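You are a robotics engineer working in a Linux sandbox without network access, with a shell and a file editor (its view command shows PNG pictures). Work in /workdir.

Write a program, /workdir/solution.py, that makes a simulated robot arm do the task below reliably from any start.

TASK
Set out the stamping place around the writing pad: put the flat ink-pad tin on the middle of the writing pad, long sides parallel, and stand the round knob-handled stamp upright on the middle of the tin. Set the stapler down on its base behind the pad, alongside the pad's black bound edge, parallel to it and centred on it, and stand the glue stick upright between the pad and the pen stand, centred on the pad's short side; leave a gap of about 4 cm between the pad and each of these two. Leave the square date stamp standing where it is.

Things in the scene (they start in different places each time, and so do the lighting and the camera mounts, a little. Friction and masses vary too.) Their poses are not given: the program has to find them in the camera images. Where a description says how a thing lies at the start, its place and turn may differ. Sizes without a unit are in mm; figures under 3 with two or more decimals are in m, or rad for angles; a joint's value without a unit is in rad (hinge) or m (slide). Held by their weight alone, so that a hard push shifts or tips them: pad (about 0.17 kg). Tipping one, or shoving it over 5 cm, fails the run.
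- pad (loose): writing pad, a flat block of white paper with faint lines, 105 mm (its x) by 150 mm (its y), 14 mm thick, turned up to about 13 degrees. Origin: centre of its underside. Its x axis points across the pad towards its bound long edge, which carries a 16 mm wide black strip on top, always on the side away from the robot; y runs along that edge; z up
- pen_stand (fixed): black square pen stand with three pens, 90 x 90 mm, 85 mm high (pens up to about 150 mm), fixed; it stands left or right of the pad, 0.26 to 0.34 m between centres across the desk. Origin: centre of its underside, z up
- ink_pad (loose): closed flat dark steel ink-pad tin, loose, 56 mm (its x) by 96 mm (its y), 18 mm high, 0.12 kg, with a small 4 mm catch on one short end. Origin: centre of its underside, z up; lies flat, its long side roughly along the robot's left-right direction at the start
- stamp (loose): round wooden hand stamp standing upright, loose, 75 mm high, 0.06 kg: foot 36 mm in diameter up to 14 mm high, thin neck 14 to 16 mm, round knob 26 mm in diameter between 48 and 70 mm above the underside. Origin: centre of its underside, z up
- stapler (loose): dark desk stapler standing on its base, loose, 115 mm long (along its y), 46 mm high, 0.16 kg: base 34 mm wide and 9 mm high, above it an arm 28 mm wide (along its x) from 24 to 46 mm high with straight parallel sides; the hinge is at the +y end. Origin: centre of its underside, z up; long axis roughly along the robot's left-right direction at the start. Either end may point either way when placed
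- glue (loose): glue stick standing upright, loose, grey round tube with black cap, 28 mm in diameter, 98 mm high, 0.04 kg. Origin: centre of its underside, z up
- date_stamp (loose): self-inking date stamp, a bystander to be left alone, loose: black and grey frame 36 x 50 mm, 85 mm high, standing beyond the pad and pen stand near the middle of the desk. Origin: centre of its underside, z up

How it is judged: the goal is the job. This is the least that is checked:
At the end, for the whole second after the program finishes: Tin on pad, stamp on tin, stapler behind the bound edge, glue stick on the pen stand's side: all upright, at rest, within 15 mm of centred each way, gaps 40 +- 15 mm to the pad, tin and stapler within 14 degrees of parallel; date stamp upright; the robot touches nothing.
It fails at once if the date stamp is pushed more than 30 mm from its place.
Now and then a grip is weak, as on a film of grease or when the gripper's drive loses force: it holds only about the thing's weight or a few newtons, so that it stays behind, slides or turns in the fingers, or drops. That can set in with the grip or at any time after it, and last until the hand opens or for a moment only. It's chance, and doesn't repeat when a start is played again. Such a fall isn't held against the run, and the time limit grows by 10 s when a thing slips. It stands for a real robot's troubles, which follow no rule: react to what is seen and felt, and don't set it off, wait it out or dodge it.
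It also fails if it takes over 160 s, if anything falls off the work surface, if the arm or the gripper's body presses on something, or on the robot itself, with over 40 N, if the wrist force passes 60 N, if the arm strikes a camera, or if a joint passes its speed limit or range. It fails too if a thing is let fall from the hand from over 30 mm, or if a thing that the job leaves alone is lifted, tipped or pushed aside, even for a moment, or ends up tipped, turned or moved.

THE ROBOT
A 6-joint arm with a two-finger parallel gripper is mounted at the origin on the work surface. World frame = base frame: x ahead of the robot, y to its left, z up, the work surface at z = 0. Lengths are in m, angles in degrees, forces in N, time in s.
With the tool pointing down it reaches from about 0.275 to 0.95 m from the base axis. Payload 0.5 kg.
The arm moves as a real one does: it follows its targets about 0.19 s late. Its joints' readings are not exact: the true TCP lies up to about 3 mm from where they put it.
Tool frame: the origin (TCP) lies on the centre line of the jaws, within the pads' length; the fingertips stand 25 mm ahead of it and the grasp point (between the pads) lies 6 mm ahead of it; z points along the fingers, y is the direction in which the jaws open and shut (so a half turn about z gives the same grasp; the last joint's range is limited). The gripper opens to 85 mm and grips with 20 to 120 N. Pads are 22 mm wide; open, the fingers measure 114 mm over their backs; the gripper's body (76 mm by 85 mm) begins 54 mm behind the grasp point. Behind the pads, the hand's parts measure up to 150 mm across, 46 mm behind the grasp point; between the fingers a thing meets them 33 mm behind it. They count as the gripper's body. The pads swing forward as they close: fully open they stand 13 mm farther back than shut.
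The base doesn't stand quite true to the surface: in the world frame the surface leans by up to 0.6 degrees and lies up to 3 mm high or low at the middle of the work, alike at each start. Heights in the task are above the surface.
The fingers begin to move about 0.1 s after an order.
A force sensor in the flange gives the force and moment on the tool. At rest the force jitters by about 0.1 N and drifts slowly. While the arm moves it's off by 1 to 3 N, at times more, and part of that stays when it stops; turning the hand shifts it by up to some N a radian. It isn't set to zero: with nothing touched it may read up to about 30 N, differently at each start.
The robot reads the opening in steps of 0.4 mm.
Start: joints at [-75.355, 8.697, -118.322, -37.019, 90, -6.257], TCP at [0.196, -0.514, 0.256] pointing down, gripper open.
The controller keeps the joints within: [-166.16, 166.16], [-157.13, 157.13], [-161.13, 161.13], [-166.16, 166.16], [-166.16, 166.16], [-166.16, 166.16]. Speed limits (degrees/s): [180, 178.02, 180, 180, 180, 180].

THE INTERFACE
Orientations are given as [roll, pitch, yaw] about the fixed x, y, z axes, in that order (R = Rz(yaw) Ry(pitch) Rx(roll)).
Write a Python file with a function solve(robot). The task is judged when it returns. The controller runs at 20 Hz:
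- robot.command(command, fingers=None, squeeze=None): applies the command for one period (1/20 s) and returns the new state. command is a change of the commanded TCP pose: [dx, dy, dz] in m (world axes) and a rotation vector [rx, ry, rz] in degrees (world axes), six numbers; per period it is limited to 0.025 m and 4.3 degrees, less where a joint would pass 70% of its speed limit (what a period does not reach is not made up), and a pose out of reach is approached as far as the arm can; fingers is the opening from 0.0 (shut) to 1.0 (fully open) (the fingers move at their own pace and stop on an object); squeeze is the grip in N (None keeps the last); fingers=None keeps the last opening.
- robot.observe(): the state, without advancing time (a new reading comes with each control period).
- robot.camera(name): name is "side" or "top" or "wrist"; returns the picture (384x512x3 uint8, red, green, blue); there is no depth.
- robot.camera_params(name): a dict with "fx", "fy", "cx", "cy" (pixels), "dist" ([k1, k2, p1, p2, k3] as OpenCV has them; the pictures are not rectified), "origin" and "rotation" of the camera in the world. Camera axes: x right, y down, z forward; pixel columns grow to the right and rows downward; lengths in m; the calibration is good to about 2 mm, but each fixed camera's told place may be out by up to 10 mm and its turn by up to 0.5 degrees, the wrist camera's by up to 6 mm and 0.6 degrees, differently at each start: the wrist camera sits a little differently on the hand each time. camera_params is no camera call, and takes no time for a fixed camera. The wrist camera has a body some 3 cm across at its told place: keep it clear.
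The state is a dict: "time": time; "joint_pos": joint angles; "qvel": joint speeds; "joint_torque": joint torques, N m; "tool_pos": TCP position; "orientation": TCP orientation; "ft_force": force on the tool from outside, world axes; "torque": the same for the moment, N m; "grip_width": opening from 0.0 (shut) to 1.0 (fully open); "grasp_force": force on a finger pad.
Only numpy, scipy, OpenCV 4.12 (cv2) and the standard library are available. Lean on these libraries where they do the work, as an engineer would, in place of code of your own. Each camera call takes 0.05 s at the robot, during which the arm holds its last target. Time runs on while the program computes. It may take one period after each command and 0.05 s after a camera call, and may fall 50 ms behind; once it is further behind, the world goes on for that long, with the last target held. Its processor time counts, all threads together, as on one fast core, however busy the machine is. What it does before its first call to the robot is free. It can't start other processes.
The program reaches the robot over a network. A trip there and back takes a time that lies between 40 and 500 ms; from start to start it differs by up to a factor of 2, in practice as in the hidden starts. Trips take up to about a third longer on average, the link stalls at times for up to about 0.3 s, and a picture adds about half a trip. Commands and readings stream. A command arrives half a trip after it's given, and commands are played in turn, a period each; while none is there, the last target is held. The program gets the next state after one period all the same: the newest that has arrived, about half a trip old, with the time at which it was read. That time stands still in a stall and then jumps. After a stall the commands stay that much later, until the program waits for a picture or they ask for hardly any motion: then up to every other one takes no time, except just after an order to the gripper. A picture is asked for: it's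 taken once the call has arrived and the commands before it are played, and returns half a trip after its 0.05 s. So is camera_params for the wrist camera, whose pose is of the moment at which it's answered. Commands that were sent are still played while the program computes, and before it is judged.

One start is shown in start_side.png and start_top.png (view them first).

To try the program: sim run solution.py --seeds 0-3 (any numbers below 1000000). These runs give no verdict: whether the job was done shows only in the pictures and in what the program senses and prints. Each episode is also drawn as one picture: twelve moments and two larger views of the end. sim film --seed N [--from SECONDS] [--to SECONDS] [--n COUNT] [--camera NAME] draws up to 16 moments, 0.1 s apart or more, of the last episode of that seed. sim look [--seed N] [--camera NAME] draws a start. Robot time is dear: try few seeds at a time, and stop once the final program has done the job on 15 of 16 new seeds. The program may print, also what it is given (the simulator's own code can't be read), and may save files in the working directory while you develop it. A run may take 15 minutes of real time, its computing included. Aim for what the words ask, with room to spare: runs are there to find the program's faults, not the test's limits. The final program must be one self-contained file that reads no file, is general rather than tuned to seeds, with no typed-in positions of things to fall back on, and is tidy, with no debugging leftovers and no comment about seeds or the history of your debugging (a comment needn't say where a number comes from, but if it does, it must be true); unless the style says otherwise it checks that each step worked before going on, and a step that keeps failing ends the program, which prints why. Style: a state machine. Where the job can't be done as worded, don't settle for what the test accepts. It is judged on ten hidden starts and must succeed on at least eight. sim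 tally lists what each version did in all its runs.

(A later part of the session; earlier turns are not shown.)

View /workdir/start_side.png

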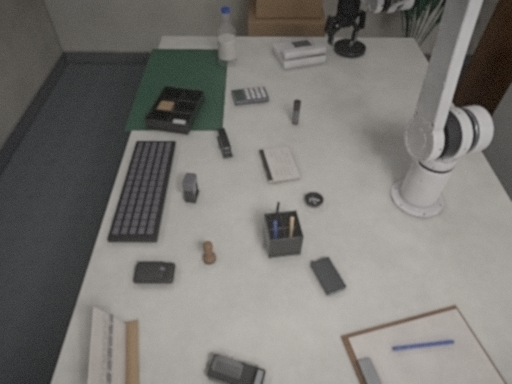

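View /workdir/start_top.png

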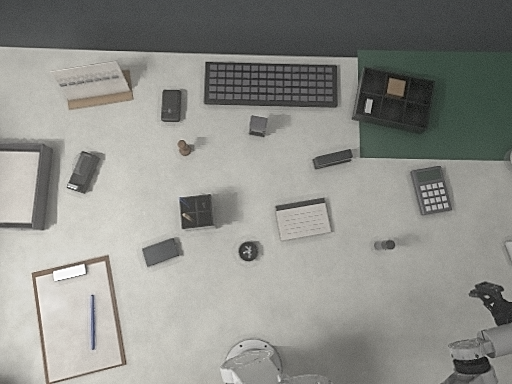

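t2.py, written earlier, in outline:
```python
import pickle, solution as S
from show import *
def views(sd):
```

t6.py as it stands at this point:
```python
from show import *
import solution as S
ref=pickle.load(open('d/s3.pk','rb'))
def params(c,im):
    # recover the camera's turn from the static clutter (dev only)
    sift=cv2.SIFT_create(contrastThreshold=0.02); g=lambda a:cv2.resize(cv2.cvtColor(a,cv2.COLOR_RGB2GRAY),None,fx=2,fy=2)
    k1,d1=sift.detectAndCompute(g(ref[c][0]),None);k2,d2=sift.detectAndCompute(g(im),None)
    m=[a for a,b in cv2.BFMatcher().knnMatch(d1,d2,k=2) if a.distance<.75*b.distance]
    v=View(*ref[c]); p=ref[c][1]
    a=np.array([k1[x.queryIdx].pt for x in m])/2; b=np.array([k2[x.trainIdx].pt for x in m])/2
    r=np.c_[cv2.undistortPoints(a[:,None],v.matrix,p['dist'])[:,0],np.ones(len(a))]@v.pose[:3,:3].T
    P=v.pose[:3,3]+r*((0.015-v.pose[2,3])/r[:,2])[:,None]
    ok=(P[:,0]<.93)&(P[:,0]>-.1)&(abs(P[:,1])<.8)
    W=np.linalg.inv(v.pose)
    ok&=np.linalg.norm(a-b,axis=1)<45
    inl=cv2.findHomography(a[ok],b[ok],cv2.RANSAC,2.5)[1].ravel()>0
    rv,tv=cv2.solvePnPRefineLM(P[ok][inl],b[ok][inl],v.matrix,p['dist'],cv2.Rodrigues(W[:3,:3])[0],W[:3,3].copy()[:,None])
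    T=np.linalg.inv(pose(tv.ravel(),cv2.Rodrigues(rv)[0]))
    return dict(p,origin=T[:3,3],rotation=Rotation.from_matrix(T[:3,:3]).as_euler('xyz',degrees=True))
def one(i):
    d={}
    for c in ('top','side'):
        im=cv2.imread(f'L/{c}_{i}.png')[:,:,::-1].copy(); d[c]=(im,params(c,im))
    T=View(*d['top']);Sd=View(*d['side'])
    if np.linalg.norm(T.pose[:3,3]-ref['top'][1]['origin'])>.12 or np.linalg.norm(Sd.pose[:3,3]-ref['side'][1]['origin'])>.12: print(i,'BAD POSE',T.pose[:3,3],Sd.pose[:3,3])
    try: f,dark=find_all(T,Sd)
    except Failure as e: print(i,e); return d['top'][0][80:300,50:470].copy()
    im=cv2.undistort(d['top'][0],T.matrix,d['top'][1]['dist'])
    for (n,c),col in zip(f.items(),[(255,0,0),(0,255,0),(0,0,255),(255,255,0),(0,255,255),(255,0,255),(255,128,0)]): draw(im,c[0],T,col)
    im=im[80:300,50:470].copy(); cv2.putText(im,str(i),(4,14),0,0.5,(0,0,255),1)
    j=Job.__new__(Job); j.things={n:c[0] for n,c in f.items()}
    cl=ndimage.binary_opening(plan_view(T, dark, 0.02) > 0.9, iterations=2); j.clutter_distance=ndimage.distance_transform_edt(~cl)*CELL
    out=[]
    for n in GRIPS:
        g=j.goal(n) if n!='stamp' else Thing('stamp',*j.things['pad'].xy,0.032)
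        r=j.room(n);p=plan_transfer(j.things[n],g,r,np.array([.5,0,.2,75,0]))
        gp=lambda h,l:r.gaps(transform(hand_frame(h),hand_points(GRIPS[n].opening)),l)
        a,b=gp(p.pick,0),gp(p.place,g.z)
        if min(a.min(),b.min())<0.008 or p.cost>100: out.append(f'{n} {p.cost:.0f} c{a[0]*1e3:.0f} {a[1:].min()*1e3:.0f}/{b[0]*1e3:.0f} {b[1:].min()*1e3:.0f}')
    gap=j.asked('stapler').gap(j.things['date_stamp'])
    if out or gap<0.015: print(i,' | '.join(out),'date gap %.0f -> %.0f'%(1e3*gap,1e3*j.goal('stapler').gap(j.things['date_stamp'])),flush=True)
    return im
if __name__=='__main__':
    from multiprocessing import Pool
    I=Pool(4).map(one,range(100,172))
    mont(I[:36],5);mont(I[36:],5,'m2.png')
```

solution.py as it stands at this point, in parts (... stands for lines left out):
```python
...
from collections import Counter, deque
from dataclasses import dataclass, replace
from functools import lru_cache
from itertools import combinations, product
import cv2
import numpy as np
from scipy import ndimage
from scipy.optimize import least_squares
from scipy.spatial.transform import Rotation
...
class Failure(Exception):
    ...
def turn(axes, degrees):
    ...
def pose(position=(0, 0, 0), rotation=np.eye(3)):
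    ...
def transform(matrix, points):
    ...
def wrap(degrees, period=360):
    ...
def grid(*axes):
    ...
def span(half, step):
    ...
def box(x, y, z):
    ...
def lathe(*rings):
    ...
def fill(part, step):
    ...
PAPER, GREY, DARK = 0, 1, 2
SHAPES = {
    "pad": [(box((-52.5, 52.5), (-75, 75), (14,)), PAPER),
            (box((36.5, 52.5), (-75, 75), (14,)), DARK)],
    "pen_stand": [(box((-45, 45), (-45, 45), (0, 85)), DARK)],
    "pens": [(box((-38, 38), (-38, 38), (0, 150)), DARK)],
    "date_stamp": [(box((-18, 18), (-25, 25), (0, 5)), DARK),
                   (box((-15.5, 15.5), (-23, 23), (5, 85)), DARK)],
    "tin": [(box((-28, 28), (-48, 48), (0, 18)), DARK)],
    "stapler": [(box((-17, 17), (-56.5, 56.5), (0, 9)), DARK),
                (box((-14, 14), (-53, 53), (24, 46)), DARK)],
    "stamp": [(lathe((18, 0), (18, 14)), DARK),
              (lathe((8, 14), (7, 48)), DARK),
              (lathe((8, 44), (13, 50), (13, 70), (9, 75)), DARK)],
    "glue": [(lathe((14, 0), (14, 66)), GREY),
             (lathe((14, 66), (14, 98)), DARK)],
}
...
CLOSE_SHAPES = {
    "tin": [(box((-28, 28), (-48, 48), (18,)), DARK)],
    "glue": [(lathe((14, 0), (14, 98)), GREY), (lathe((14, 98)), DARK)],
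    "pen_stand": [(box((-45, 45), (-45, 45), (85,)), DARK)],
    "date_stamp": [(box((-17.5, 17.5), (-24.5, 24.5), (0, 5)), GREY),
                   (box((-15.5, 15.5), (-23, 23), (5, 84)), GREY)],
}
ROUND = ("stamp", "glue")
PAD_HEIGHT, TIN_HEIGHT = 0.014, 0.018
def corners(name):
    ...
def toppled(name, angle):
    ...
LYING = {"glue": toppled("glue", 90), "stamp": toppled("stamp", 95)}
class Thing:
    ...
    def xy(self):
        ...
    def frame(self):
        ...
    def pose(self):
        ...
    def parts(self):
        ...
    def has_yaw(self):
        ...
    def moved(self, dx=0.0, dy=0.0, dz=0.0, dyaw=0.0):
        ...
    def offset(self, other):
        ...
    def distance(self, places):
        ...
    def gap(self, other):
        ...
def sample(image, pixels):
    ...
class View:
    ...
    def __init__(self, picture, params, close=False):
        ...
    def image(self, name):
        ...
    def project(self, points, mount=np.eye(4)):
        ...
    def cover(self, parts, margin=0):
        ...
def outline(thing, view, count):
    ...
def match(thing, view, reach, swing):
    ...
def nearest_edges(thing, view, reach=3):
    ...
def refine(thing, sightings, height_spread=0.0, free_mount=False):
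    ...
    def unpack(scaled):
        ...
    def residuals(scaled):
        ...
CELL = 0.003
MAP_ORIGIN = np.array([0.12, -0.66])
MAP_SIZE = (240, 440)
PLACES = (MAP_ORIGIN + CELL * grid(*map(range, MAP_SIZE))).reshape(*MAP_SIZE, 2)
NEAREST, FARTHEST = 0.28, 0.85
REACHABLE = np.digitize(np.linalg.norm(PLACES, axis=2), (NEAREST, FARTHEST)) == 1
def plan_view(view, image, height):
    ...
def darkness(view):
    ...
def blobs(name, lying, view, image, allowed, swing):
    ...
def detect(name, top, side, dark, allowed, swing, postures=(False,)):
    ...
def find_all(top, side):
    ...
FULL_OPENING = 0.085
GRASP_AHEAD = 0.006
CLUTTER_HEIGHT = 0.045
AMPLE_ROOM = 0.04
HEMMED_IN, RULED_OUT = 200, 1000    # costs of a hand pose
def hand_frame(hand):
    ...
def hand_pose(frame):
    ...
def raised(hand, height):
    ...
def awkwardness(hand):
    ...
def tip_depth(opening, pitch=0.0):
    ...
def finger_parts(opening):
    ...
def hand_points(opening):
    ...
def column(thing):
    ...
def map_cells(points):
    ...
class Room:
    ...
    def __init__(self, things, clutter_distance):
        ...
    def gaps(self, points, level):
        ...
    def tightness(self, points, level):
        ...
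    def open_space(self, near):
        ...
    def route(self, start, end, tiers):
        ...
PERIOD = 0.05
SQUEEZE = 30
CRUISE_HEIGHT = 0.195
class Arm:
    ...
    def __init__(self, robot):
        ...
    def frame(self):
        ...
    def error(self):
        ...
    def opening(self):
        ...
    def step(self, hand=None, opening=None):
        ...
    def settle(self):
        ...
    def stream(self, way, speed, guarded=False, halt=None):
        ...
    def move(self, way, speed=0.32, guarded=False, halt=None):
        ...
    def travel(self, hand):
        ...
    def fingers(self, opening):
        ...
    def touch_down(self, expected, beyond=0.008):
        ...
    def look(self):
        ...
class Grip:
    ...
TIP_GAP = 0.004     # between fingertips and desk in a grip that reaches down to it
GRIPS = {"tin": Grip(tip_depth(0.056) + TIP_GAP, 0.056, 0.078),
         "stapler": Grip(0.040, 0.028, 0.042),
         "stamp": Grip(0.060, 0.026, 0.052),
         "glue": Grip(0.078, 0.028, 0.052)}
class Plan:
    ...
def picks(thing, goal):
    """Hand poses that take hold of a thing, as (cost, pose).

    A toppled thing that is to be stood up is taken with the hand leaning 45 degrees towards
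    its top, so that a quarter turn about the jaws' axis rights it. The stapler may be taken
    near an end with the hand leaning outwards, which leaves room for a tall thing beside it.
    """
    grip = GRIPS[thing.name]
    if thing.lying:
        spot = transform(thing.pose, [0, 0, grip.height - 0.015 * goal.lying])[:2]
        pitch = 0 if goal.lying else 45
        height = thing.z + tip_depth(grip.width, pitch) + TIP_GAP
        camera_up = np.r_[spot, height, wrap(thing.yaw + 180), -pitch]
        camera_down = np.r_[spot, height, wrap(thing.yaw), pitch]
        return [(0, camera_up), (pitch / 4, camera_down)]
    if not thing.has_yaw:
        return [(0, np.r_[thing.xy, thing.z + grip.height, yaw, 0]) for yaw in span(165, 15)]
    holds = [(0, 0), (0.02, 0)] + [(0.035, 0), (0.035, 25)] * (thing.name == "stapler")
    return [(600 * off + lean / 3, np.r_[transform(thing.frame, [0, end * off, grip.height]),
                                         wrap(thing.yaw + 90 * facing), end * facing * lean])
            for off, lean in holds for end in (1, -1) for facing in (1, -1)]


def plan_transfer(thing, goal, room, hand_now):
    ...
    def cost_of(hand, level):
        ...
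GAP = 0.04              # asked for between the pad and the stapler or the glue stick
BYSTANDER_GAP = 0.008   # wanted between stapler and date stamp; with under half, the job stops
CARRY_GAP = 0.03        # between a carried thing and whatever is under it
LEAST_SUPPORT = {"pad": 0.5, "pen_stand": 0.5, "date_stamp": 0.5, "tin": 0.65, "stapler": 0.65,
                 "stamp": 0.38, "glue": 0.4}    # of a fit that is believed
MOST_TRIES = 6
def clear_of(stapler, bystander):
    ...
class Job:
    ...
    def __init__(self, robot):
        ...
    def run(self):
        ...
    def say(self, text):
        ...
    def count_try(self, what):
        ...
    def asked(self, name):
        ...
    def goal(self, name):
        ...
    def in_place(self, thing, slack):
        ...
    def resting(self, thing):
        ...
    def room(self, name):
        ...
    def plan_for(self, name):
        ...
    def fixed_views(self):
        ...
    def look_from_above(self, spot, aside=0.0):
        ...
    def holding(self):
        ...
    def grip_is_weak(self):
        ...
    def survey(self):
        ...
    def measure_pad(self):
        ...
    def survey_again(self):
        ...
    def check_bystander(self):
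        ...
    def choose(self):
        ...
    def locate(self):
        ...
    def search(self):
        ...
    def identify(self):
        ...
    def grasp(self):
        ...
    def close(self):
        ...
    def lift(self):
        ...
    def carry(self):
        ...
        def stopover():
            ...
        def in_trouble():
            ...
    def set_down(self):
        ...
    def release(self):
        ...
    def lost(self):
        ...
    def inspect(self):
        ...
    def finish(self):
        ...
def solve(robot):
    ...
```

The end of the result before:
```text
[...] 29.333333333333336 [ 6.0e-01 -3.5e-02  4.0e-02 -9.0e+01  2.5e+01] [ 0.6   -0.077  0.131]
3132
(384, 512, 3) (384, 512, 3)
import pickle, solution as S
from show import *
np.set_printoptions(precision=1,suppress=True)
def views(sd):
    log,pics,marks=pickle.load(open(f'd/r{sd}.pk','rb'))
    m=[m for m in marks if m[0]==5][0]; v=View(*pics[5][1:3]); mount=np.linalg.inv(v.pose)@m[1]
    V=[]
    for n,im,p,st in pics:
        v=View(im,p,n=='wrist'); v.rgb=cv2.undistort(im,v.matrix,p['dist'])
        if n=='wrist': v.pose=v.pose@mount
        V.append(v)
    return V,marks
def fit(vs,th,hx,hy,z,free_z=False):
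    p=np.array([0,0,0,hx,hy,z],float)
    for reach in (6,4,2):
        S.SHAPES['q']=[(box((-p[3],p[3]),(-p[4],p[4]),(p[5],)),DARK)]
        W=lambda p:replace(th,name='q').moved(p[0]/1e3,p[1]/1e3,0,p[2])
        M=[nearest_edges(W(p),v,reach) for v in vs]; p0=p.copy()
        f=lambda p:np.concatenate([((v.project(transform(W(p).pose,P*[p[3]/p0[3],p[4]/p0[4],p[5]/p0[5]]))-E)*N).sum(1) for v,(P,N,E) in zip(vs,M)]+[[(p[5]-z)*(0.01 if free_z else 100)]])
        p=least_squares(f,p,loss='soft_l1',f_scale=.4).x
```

```bash
cd /workdir && python3 - <<'E'
s=open('t6.py').read()
s=s.replace("    out=[]\n","    out=[]\n    import v16\n    f0,_=v16.find_all(v16.View(*d['top']),v16.View(*d['side']))\n    for n in f:\n        if np.linalg.norm(f[n][0].xy-f0[n][0].xy)>.003: out.append('CHANGED '+n)\n")
s=s.replace("if min(a.min(),b.min())<0.008 or p.cost>100: out.append(f'{n} {p.cost:.0f}","if min(a.min(),b.min())<0.012 or p.cost>100 or p.pick[4]: out.append(f'{n} off{1e3*np.linalg.norm(p.pick[:2]-j.things[n].xy):.0f} lean{p.pick[4]:.0f} {p.cost:.0f}")
s=s.replace("range(100,172))","[1001,1007,1008,1010]+list(range(100,172)))").replace("I[:36]","I[:40]").replace("I[36:]","I[40:]").replace("gap<0.015","gap<0.045")
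open('t6.py','w').write(s)
E
time python3 t6.py | sort -n; python3 - <<'E'
exec(open('t.py').read().replace("mont(I,4)","mont(I,4,'m3.png')"))
E
```

View /workdir/m.png

```text
101 stapler off20 lean0 1023 c54 139/139 22 date gap 156 -> 156
120  date gap 35 -> 35
138 stapler off35 lean0 1032 c190 58/66 23 date gap 97 -> 97
146  date gap 32 -> 32
147  date gap 45 -> 45
148 tin off0 lean0 23 c7 222/134 95 date gap 47 -> 47
149 tin off0 lean0 22 c77 11/103 158 date gap 97 -> 97
151 stapler off35 lean25 48 c206 101/89 16 date gap 162 -> 162
152 stapler off20 lean0 1024 c51 130/134 22 date gap 152 -> 152
153 tin off0 lean0 20 c85 10/144 62 date gap 138 -> 138
155 stapler off0 lean0 1019 c73 38/79 15 date gap 61 -> 61
156  date gap 4 -> 8
157 stapler off20 lean0 1026 c86 69/135 21 date gap 127 -> 127
165 stapler off0 lean0 258 c129 93/127 0 date gap 190 -> 190
167 tin off0 lean0 22 c78 9/88 74 | stapler off0 lean0 1011 c57 59/160 22 date gap 125 -> 125
169  date gap 0 -> 8
1001  date gap 0 -> 8
1007 stapler off35 lean25 88 c114 79/74 7 date gap 31 -> 31
1008 CHANGED stapler | CHANGED tin date gap 83 -> 83
1010 stapler off35 lean25 55 c34 48/58 15 date gap 0 -> 4
0 tin 2 y90/77 c59 140/58 | stapler 27 y92/74 c153 79/14 | stamp 1 y75/75 c64 112/77 | glue 3 y105/105 c95 31/55 date gap 7
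1 tin 2 y92/100 c47 134/90 | stapler 32 y-50/-80 c61 125/16 | stamp 2 y90/90 c37 84/108 | glue 2 y0/0 c83 41/50 date gap 35
2 tin 15 y108/78 c24 24/31 | stapler 34 y58/78 c144 60/22 | stamp 3 y75/75 c30 55/49 | glue 1 y75/75 c63 52/63 date gap 167
3 tin 1 y92/93 c124 80/105 | stapler 8 y72/93 c53 81/22 | stamp 1 y75/75 c40 80/136 | glue 2 y60/60 c153 118/45 date gap 191
4 tin 1 y82/79 c62 40/76 | stapler 7 y75/79 c164 60/22 | stamp 1 y75/75 c96 64/130 | glue 1 y75/75 c120 73/63 date gap 79
5 tin 14 y112/85 c17 124/89 | stapler 11 y75/85 c96 28/22 | stamp 1 y75/75 c60 122/113 | glue 1 y75/75 c71 150/59 date gap 110
6 tin 1 y85/87 c88 70/128 | stapler 8 y97/87 c49 59/22 | stamp 1 y75/75 c247 74/157 | glue 1 y75/75 c83 123/60 date gap 96
7 tin 2 y65/83 c126 45/70 | stapler 8 y90/83 c96 73/22 | stamp 1 y75/75 c136 51/101 | glue 2 y75/75 c116 102/50 date gap 258
8 tin 2 y58/98 c92 67/96 | stapler 16 y89/98 c18 93/22 | stamp 2 y75/75 c219 161/120 | glue 25 y-15/-15 c18 15/50 date gap 38
9 tin 2 y75/97 c64 183/73 | stapler 8 y89/97 c194 112/22 | stamp 1 y75/75 c86 42/144 | glue 2 y45/45 c35 51/50 date gap 80
10 tin 18 y87/81 c91 24/90 | stapler 37 y102/81 c76 47/23 | stamp 14 y-150/-120 c152 20/108 | glue 1 y75/75 c178 45/62 date gap 37
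11 tin 4 y-65/-103 c165 75/94 | stapler 39 y120/77 c9 84/23 | stamp 1 y75/75 c43 46/110 | glue 1 y75/75 c40 153/63 date gap 30
12 tin 5 y75/82 c27 85/100 | stapler 34 y105/82 c23 44/22 | stamp 1 y75/75 c58 46/140 | glue 3 y45/45 c30 63/53 date gap 164
13 tin 2 y75/83 c62 160/65 | stapler 10 y61/83 c28 129/22 | stamp 1 y75/75 c177 63/73 | glue 1 y75/75 c171 50/44 date gap 154
14 tin 3 y82/99 c31 84/81 | stapler 9 y90/99 c50 222/22 | stamp 1 y75/75 c42 81/78 | glue 3 y75/75 c30 56/44 date gap 32
15 tin 4 y-75/-101 c98 40/97 | stapler 8 y71/79 c49 125/22 | stamp 1 y75/75 c128 40/119 | glue 2 y45/45 c139 90/38 date gap 129

real	2m17.829s
user	8m23.558s
sys	0m17.246s
```

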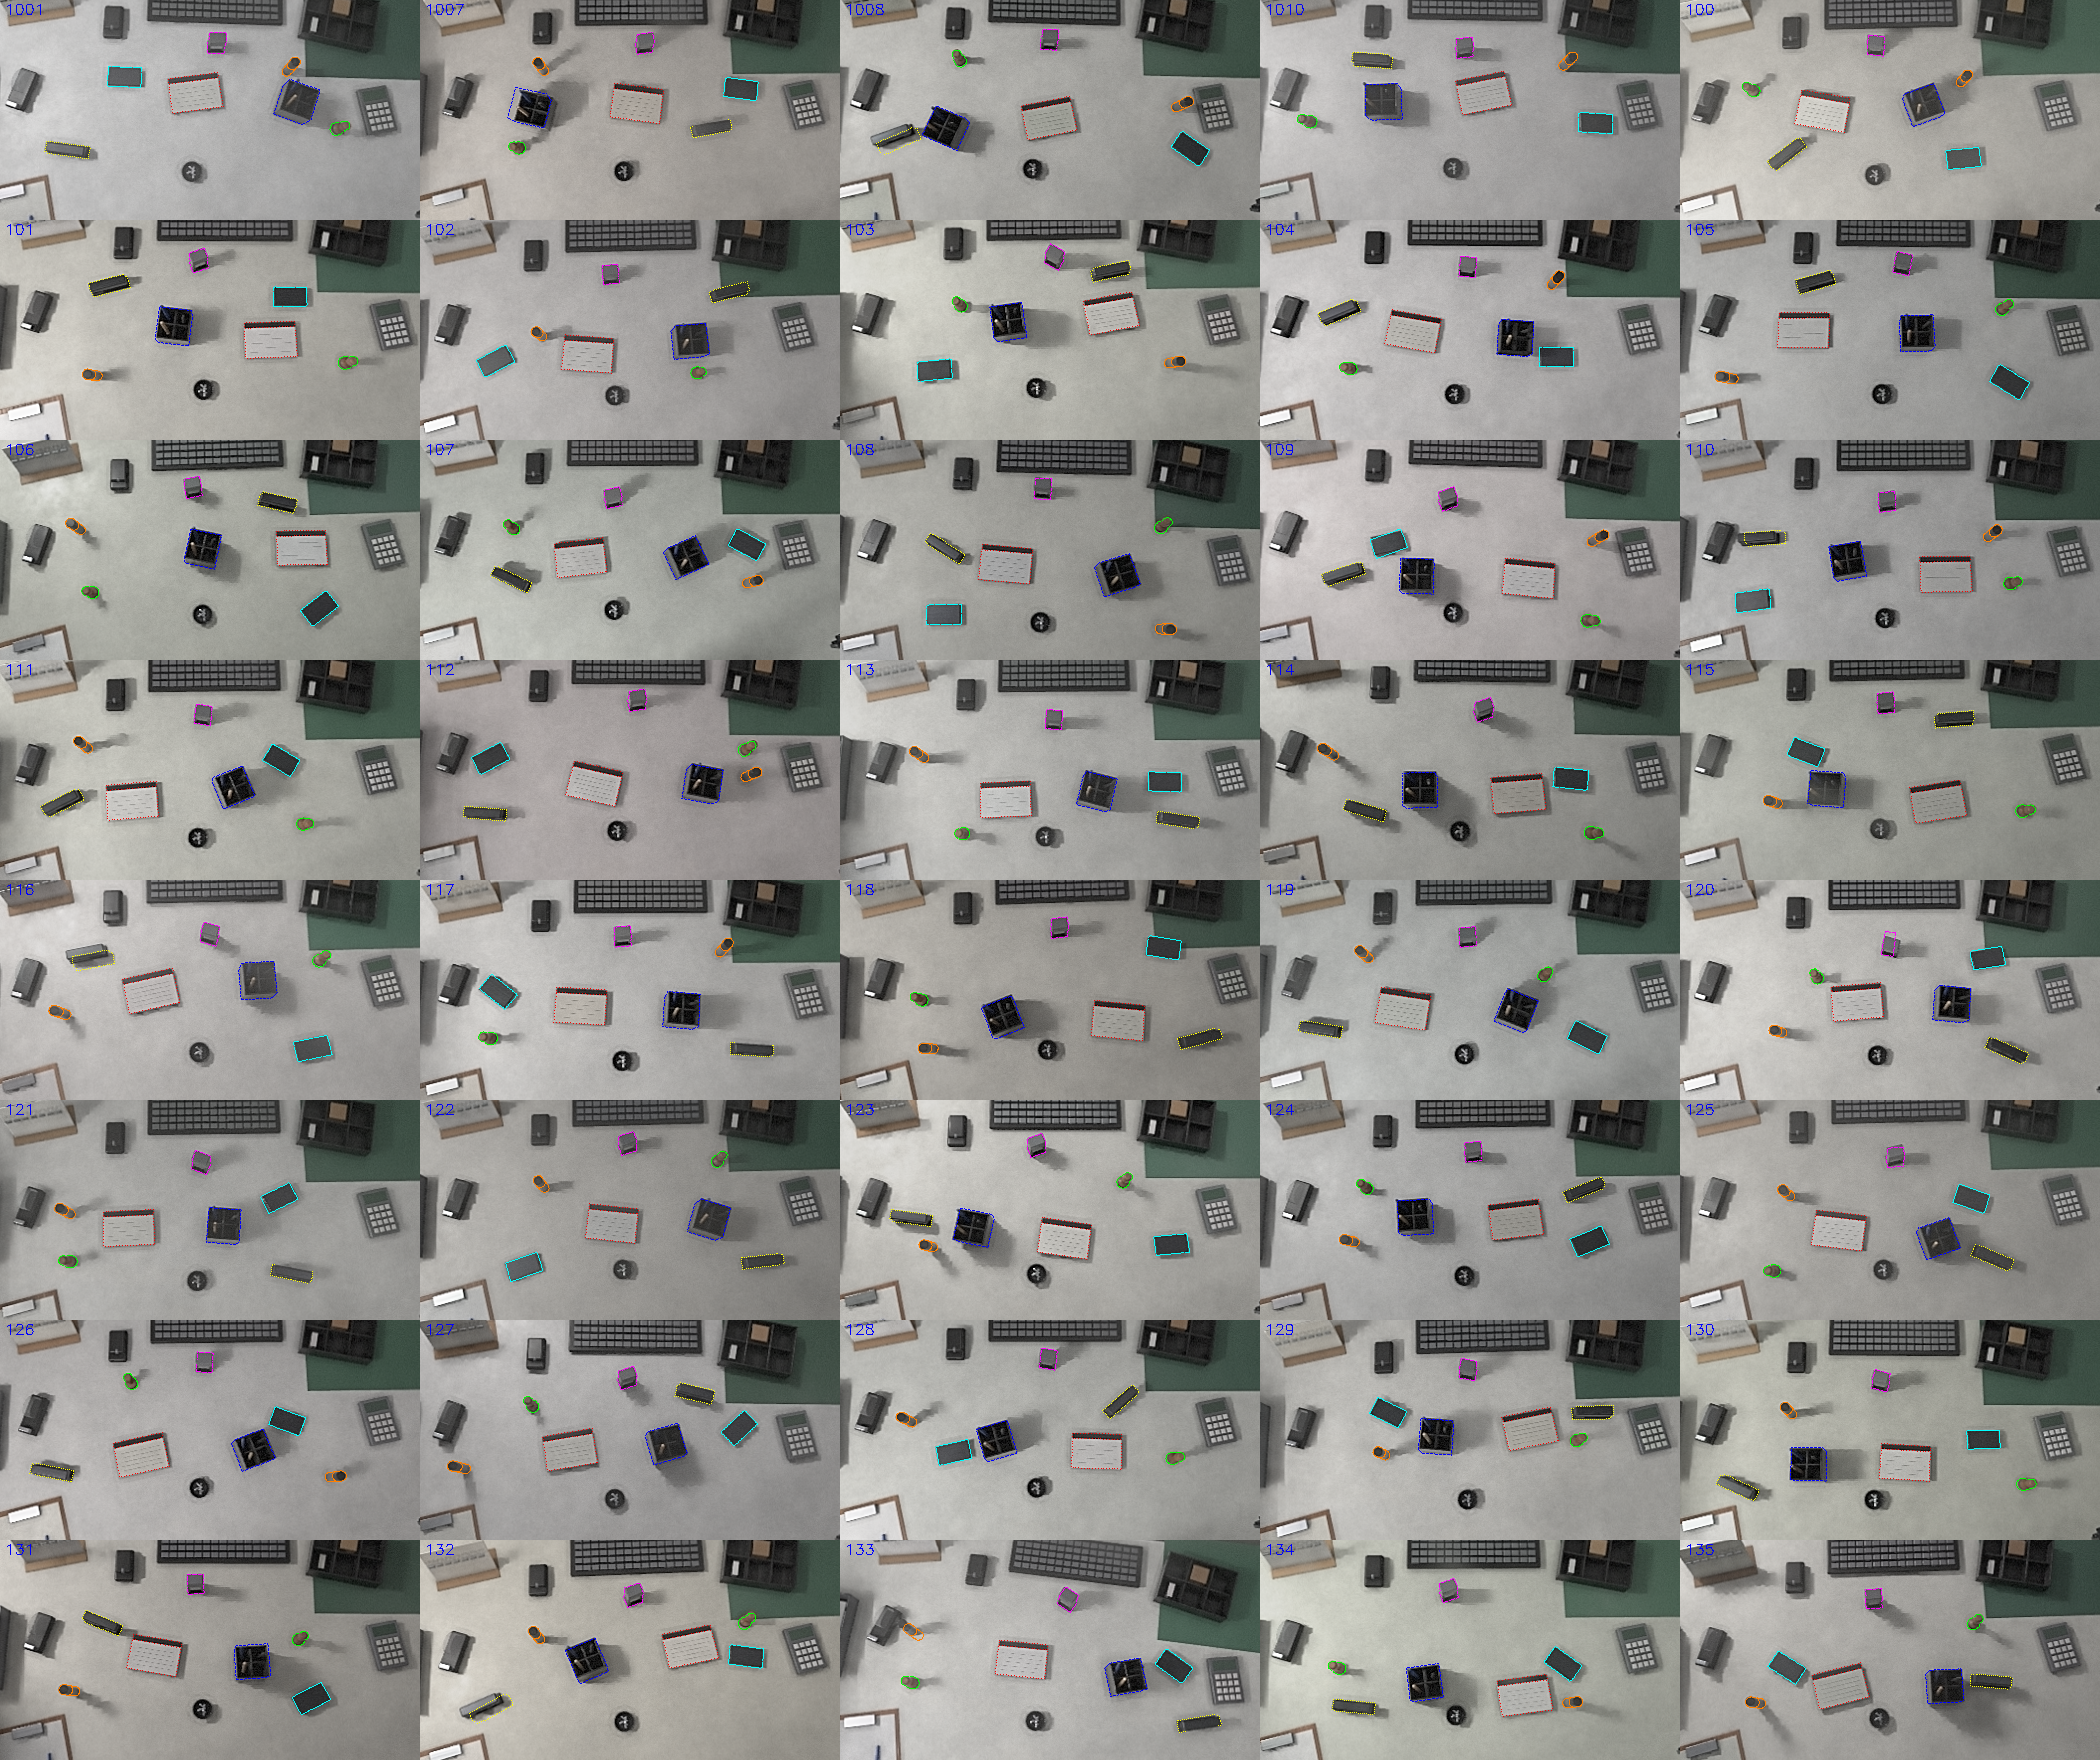

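```bash
cd /workdir && sed -i 's/\[(0.035, 0), (0.035, 25)\]/[(0.035, 0), (0.038, 30)]/' solution.py && ls -t d/r*.pk | head -20 | tr '\n' ' '; cat > t7.py <<'E'
from t2 import *
import glob,os
I=[]
for f in sorted(glob.glob('d/r[0-9]*.pk'),key=os.path.getmtime)[-16:]:
    sd=int(f[3:-3])
    try: V,marks=views(sd)
    except Exception as e: print(sd,'skip');continue
    log,pics,_=pickle.load(open(f,'rb'))
    out=[]
    for m in marks:
        n=m[2]['name']
        if n in('tin','stapler'):
            t=Thing(**m[2]); v=V[m[0]]; v.pose=m[1]
            st=pics[m[0]][3]; fr=pose(st['tool_pos'],turn('xyz',st['orientation']))@pose([0,0,.006])
            mask=v.cover([transform(fr,p) for p in finger_parts(st['grip_width']*.085)],10); v.valid[mask]=0
            o='stapler' if n=='tin' else 'tin'
            out.append(f"{n[:3]}{'*' if m[0]==len(pics)-1 else ''} {match(t,v,.015,10)[0]:.2f}/{match(replace(t,name=o),v,.024,24)[0]:.2f}")
            if sd==169: im=v.rgb.copy(); im[mask,0]=np.minimum(im[mask,0].astype(int)+70,255); I.append(im)
    print(sd,' '.join(out))
mont(I,3)
E
python3 t7.py; grep -E '(tin|stapler): upright' final.log | grep -oE '(tin|stapler)|0\.[0-9]+\)' | paste - - | sort | uniq -c | awk '{print $2,$3}' | awk '{c[$1]++; if(c[$1]<6)print}'
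```

View /workdir/m.png

```text
d/r169.pk d/r133.pk d/r132.pk d/r116.pk d/r13.pk d/r3.pk d/r4.pk d/r5.pk d/r904.pk d/r903.pk d/r8.pk d/r0.pk d/r10.pk d/r2.pk d/r1.pk stapler 0.71)
stapler 0.79)
stapler 0.81)
stapler 0.82)
stapler 0.83)
tin 0.56)
tin 0.59)
tin 0.62)
tin 0.72)
tin 0.74)
Traceback (most recent call last):
  File "/workdir/t7.py", line 11, in <module>
    n=m[2]['name']
      ~~~~^^^^^^^^
TypeError: list indices must be integers or slices, not str
```

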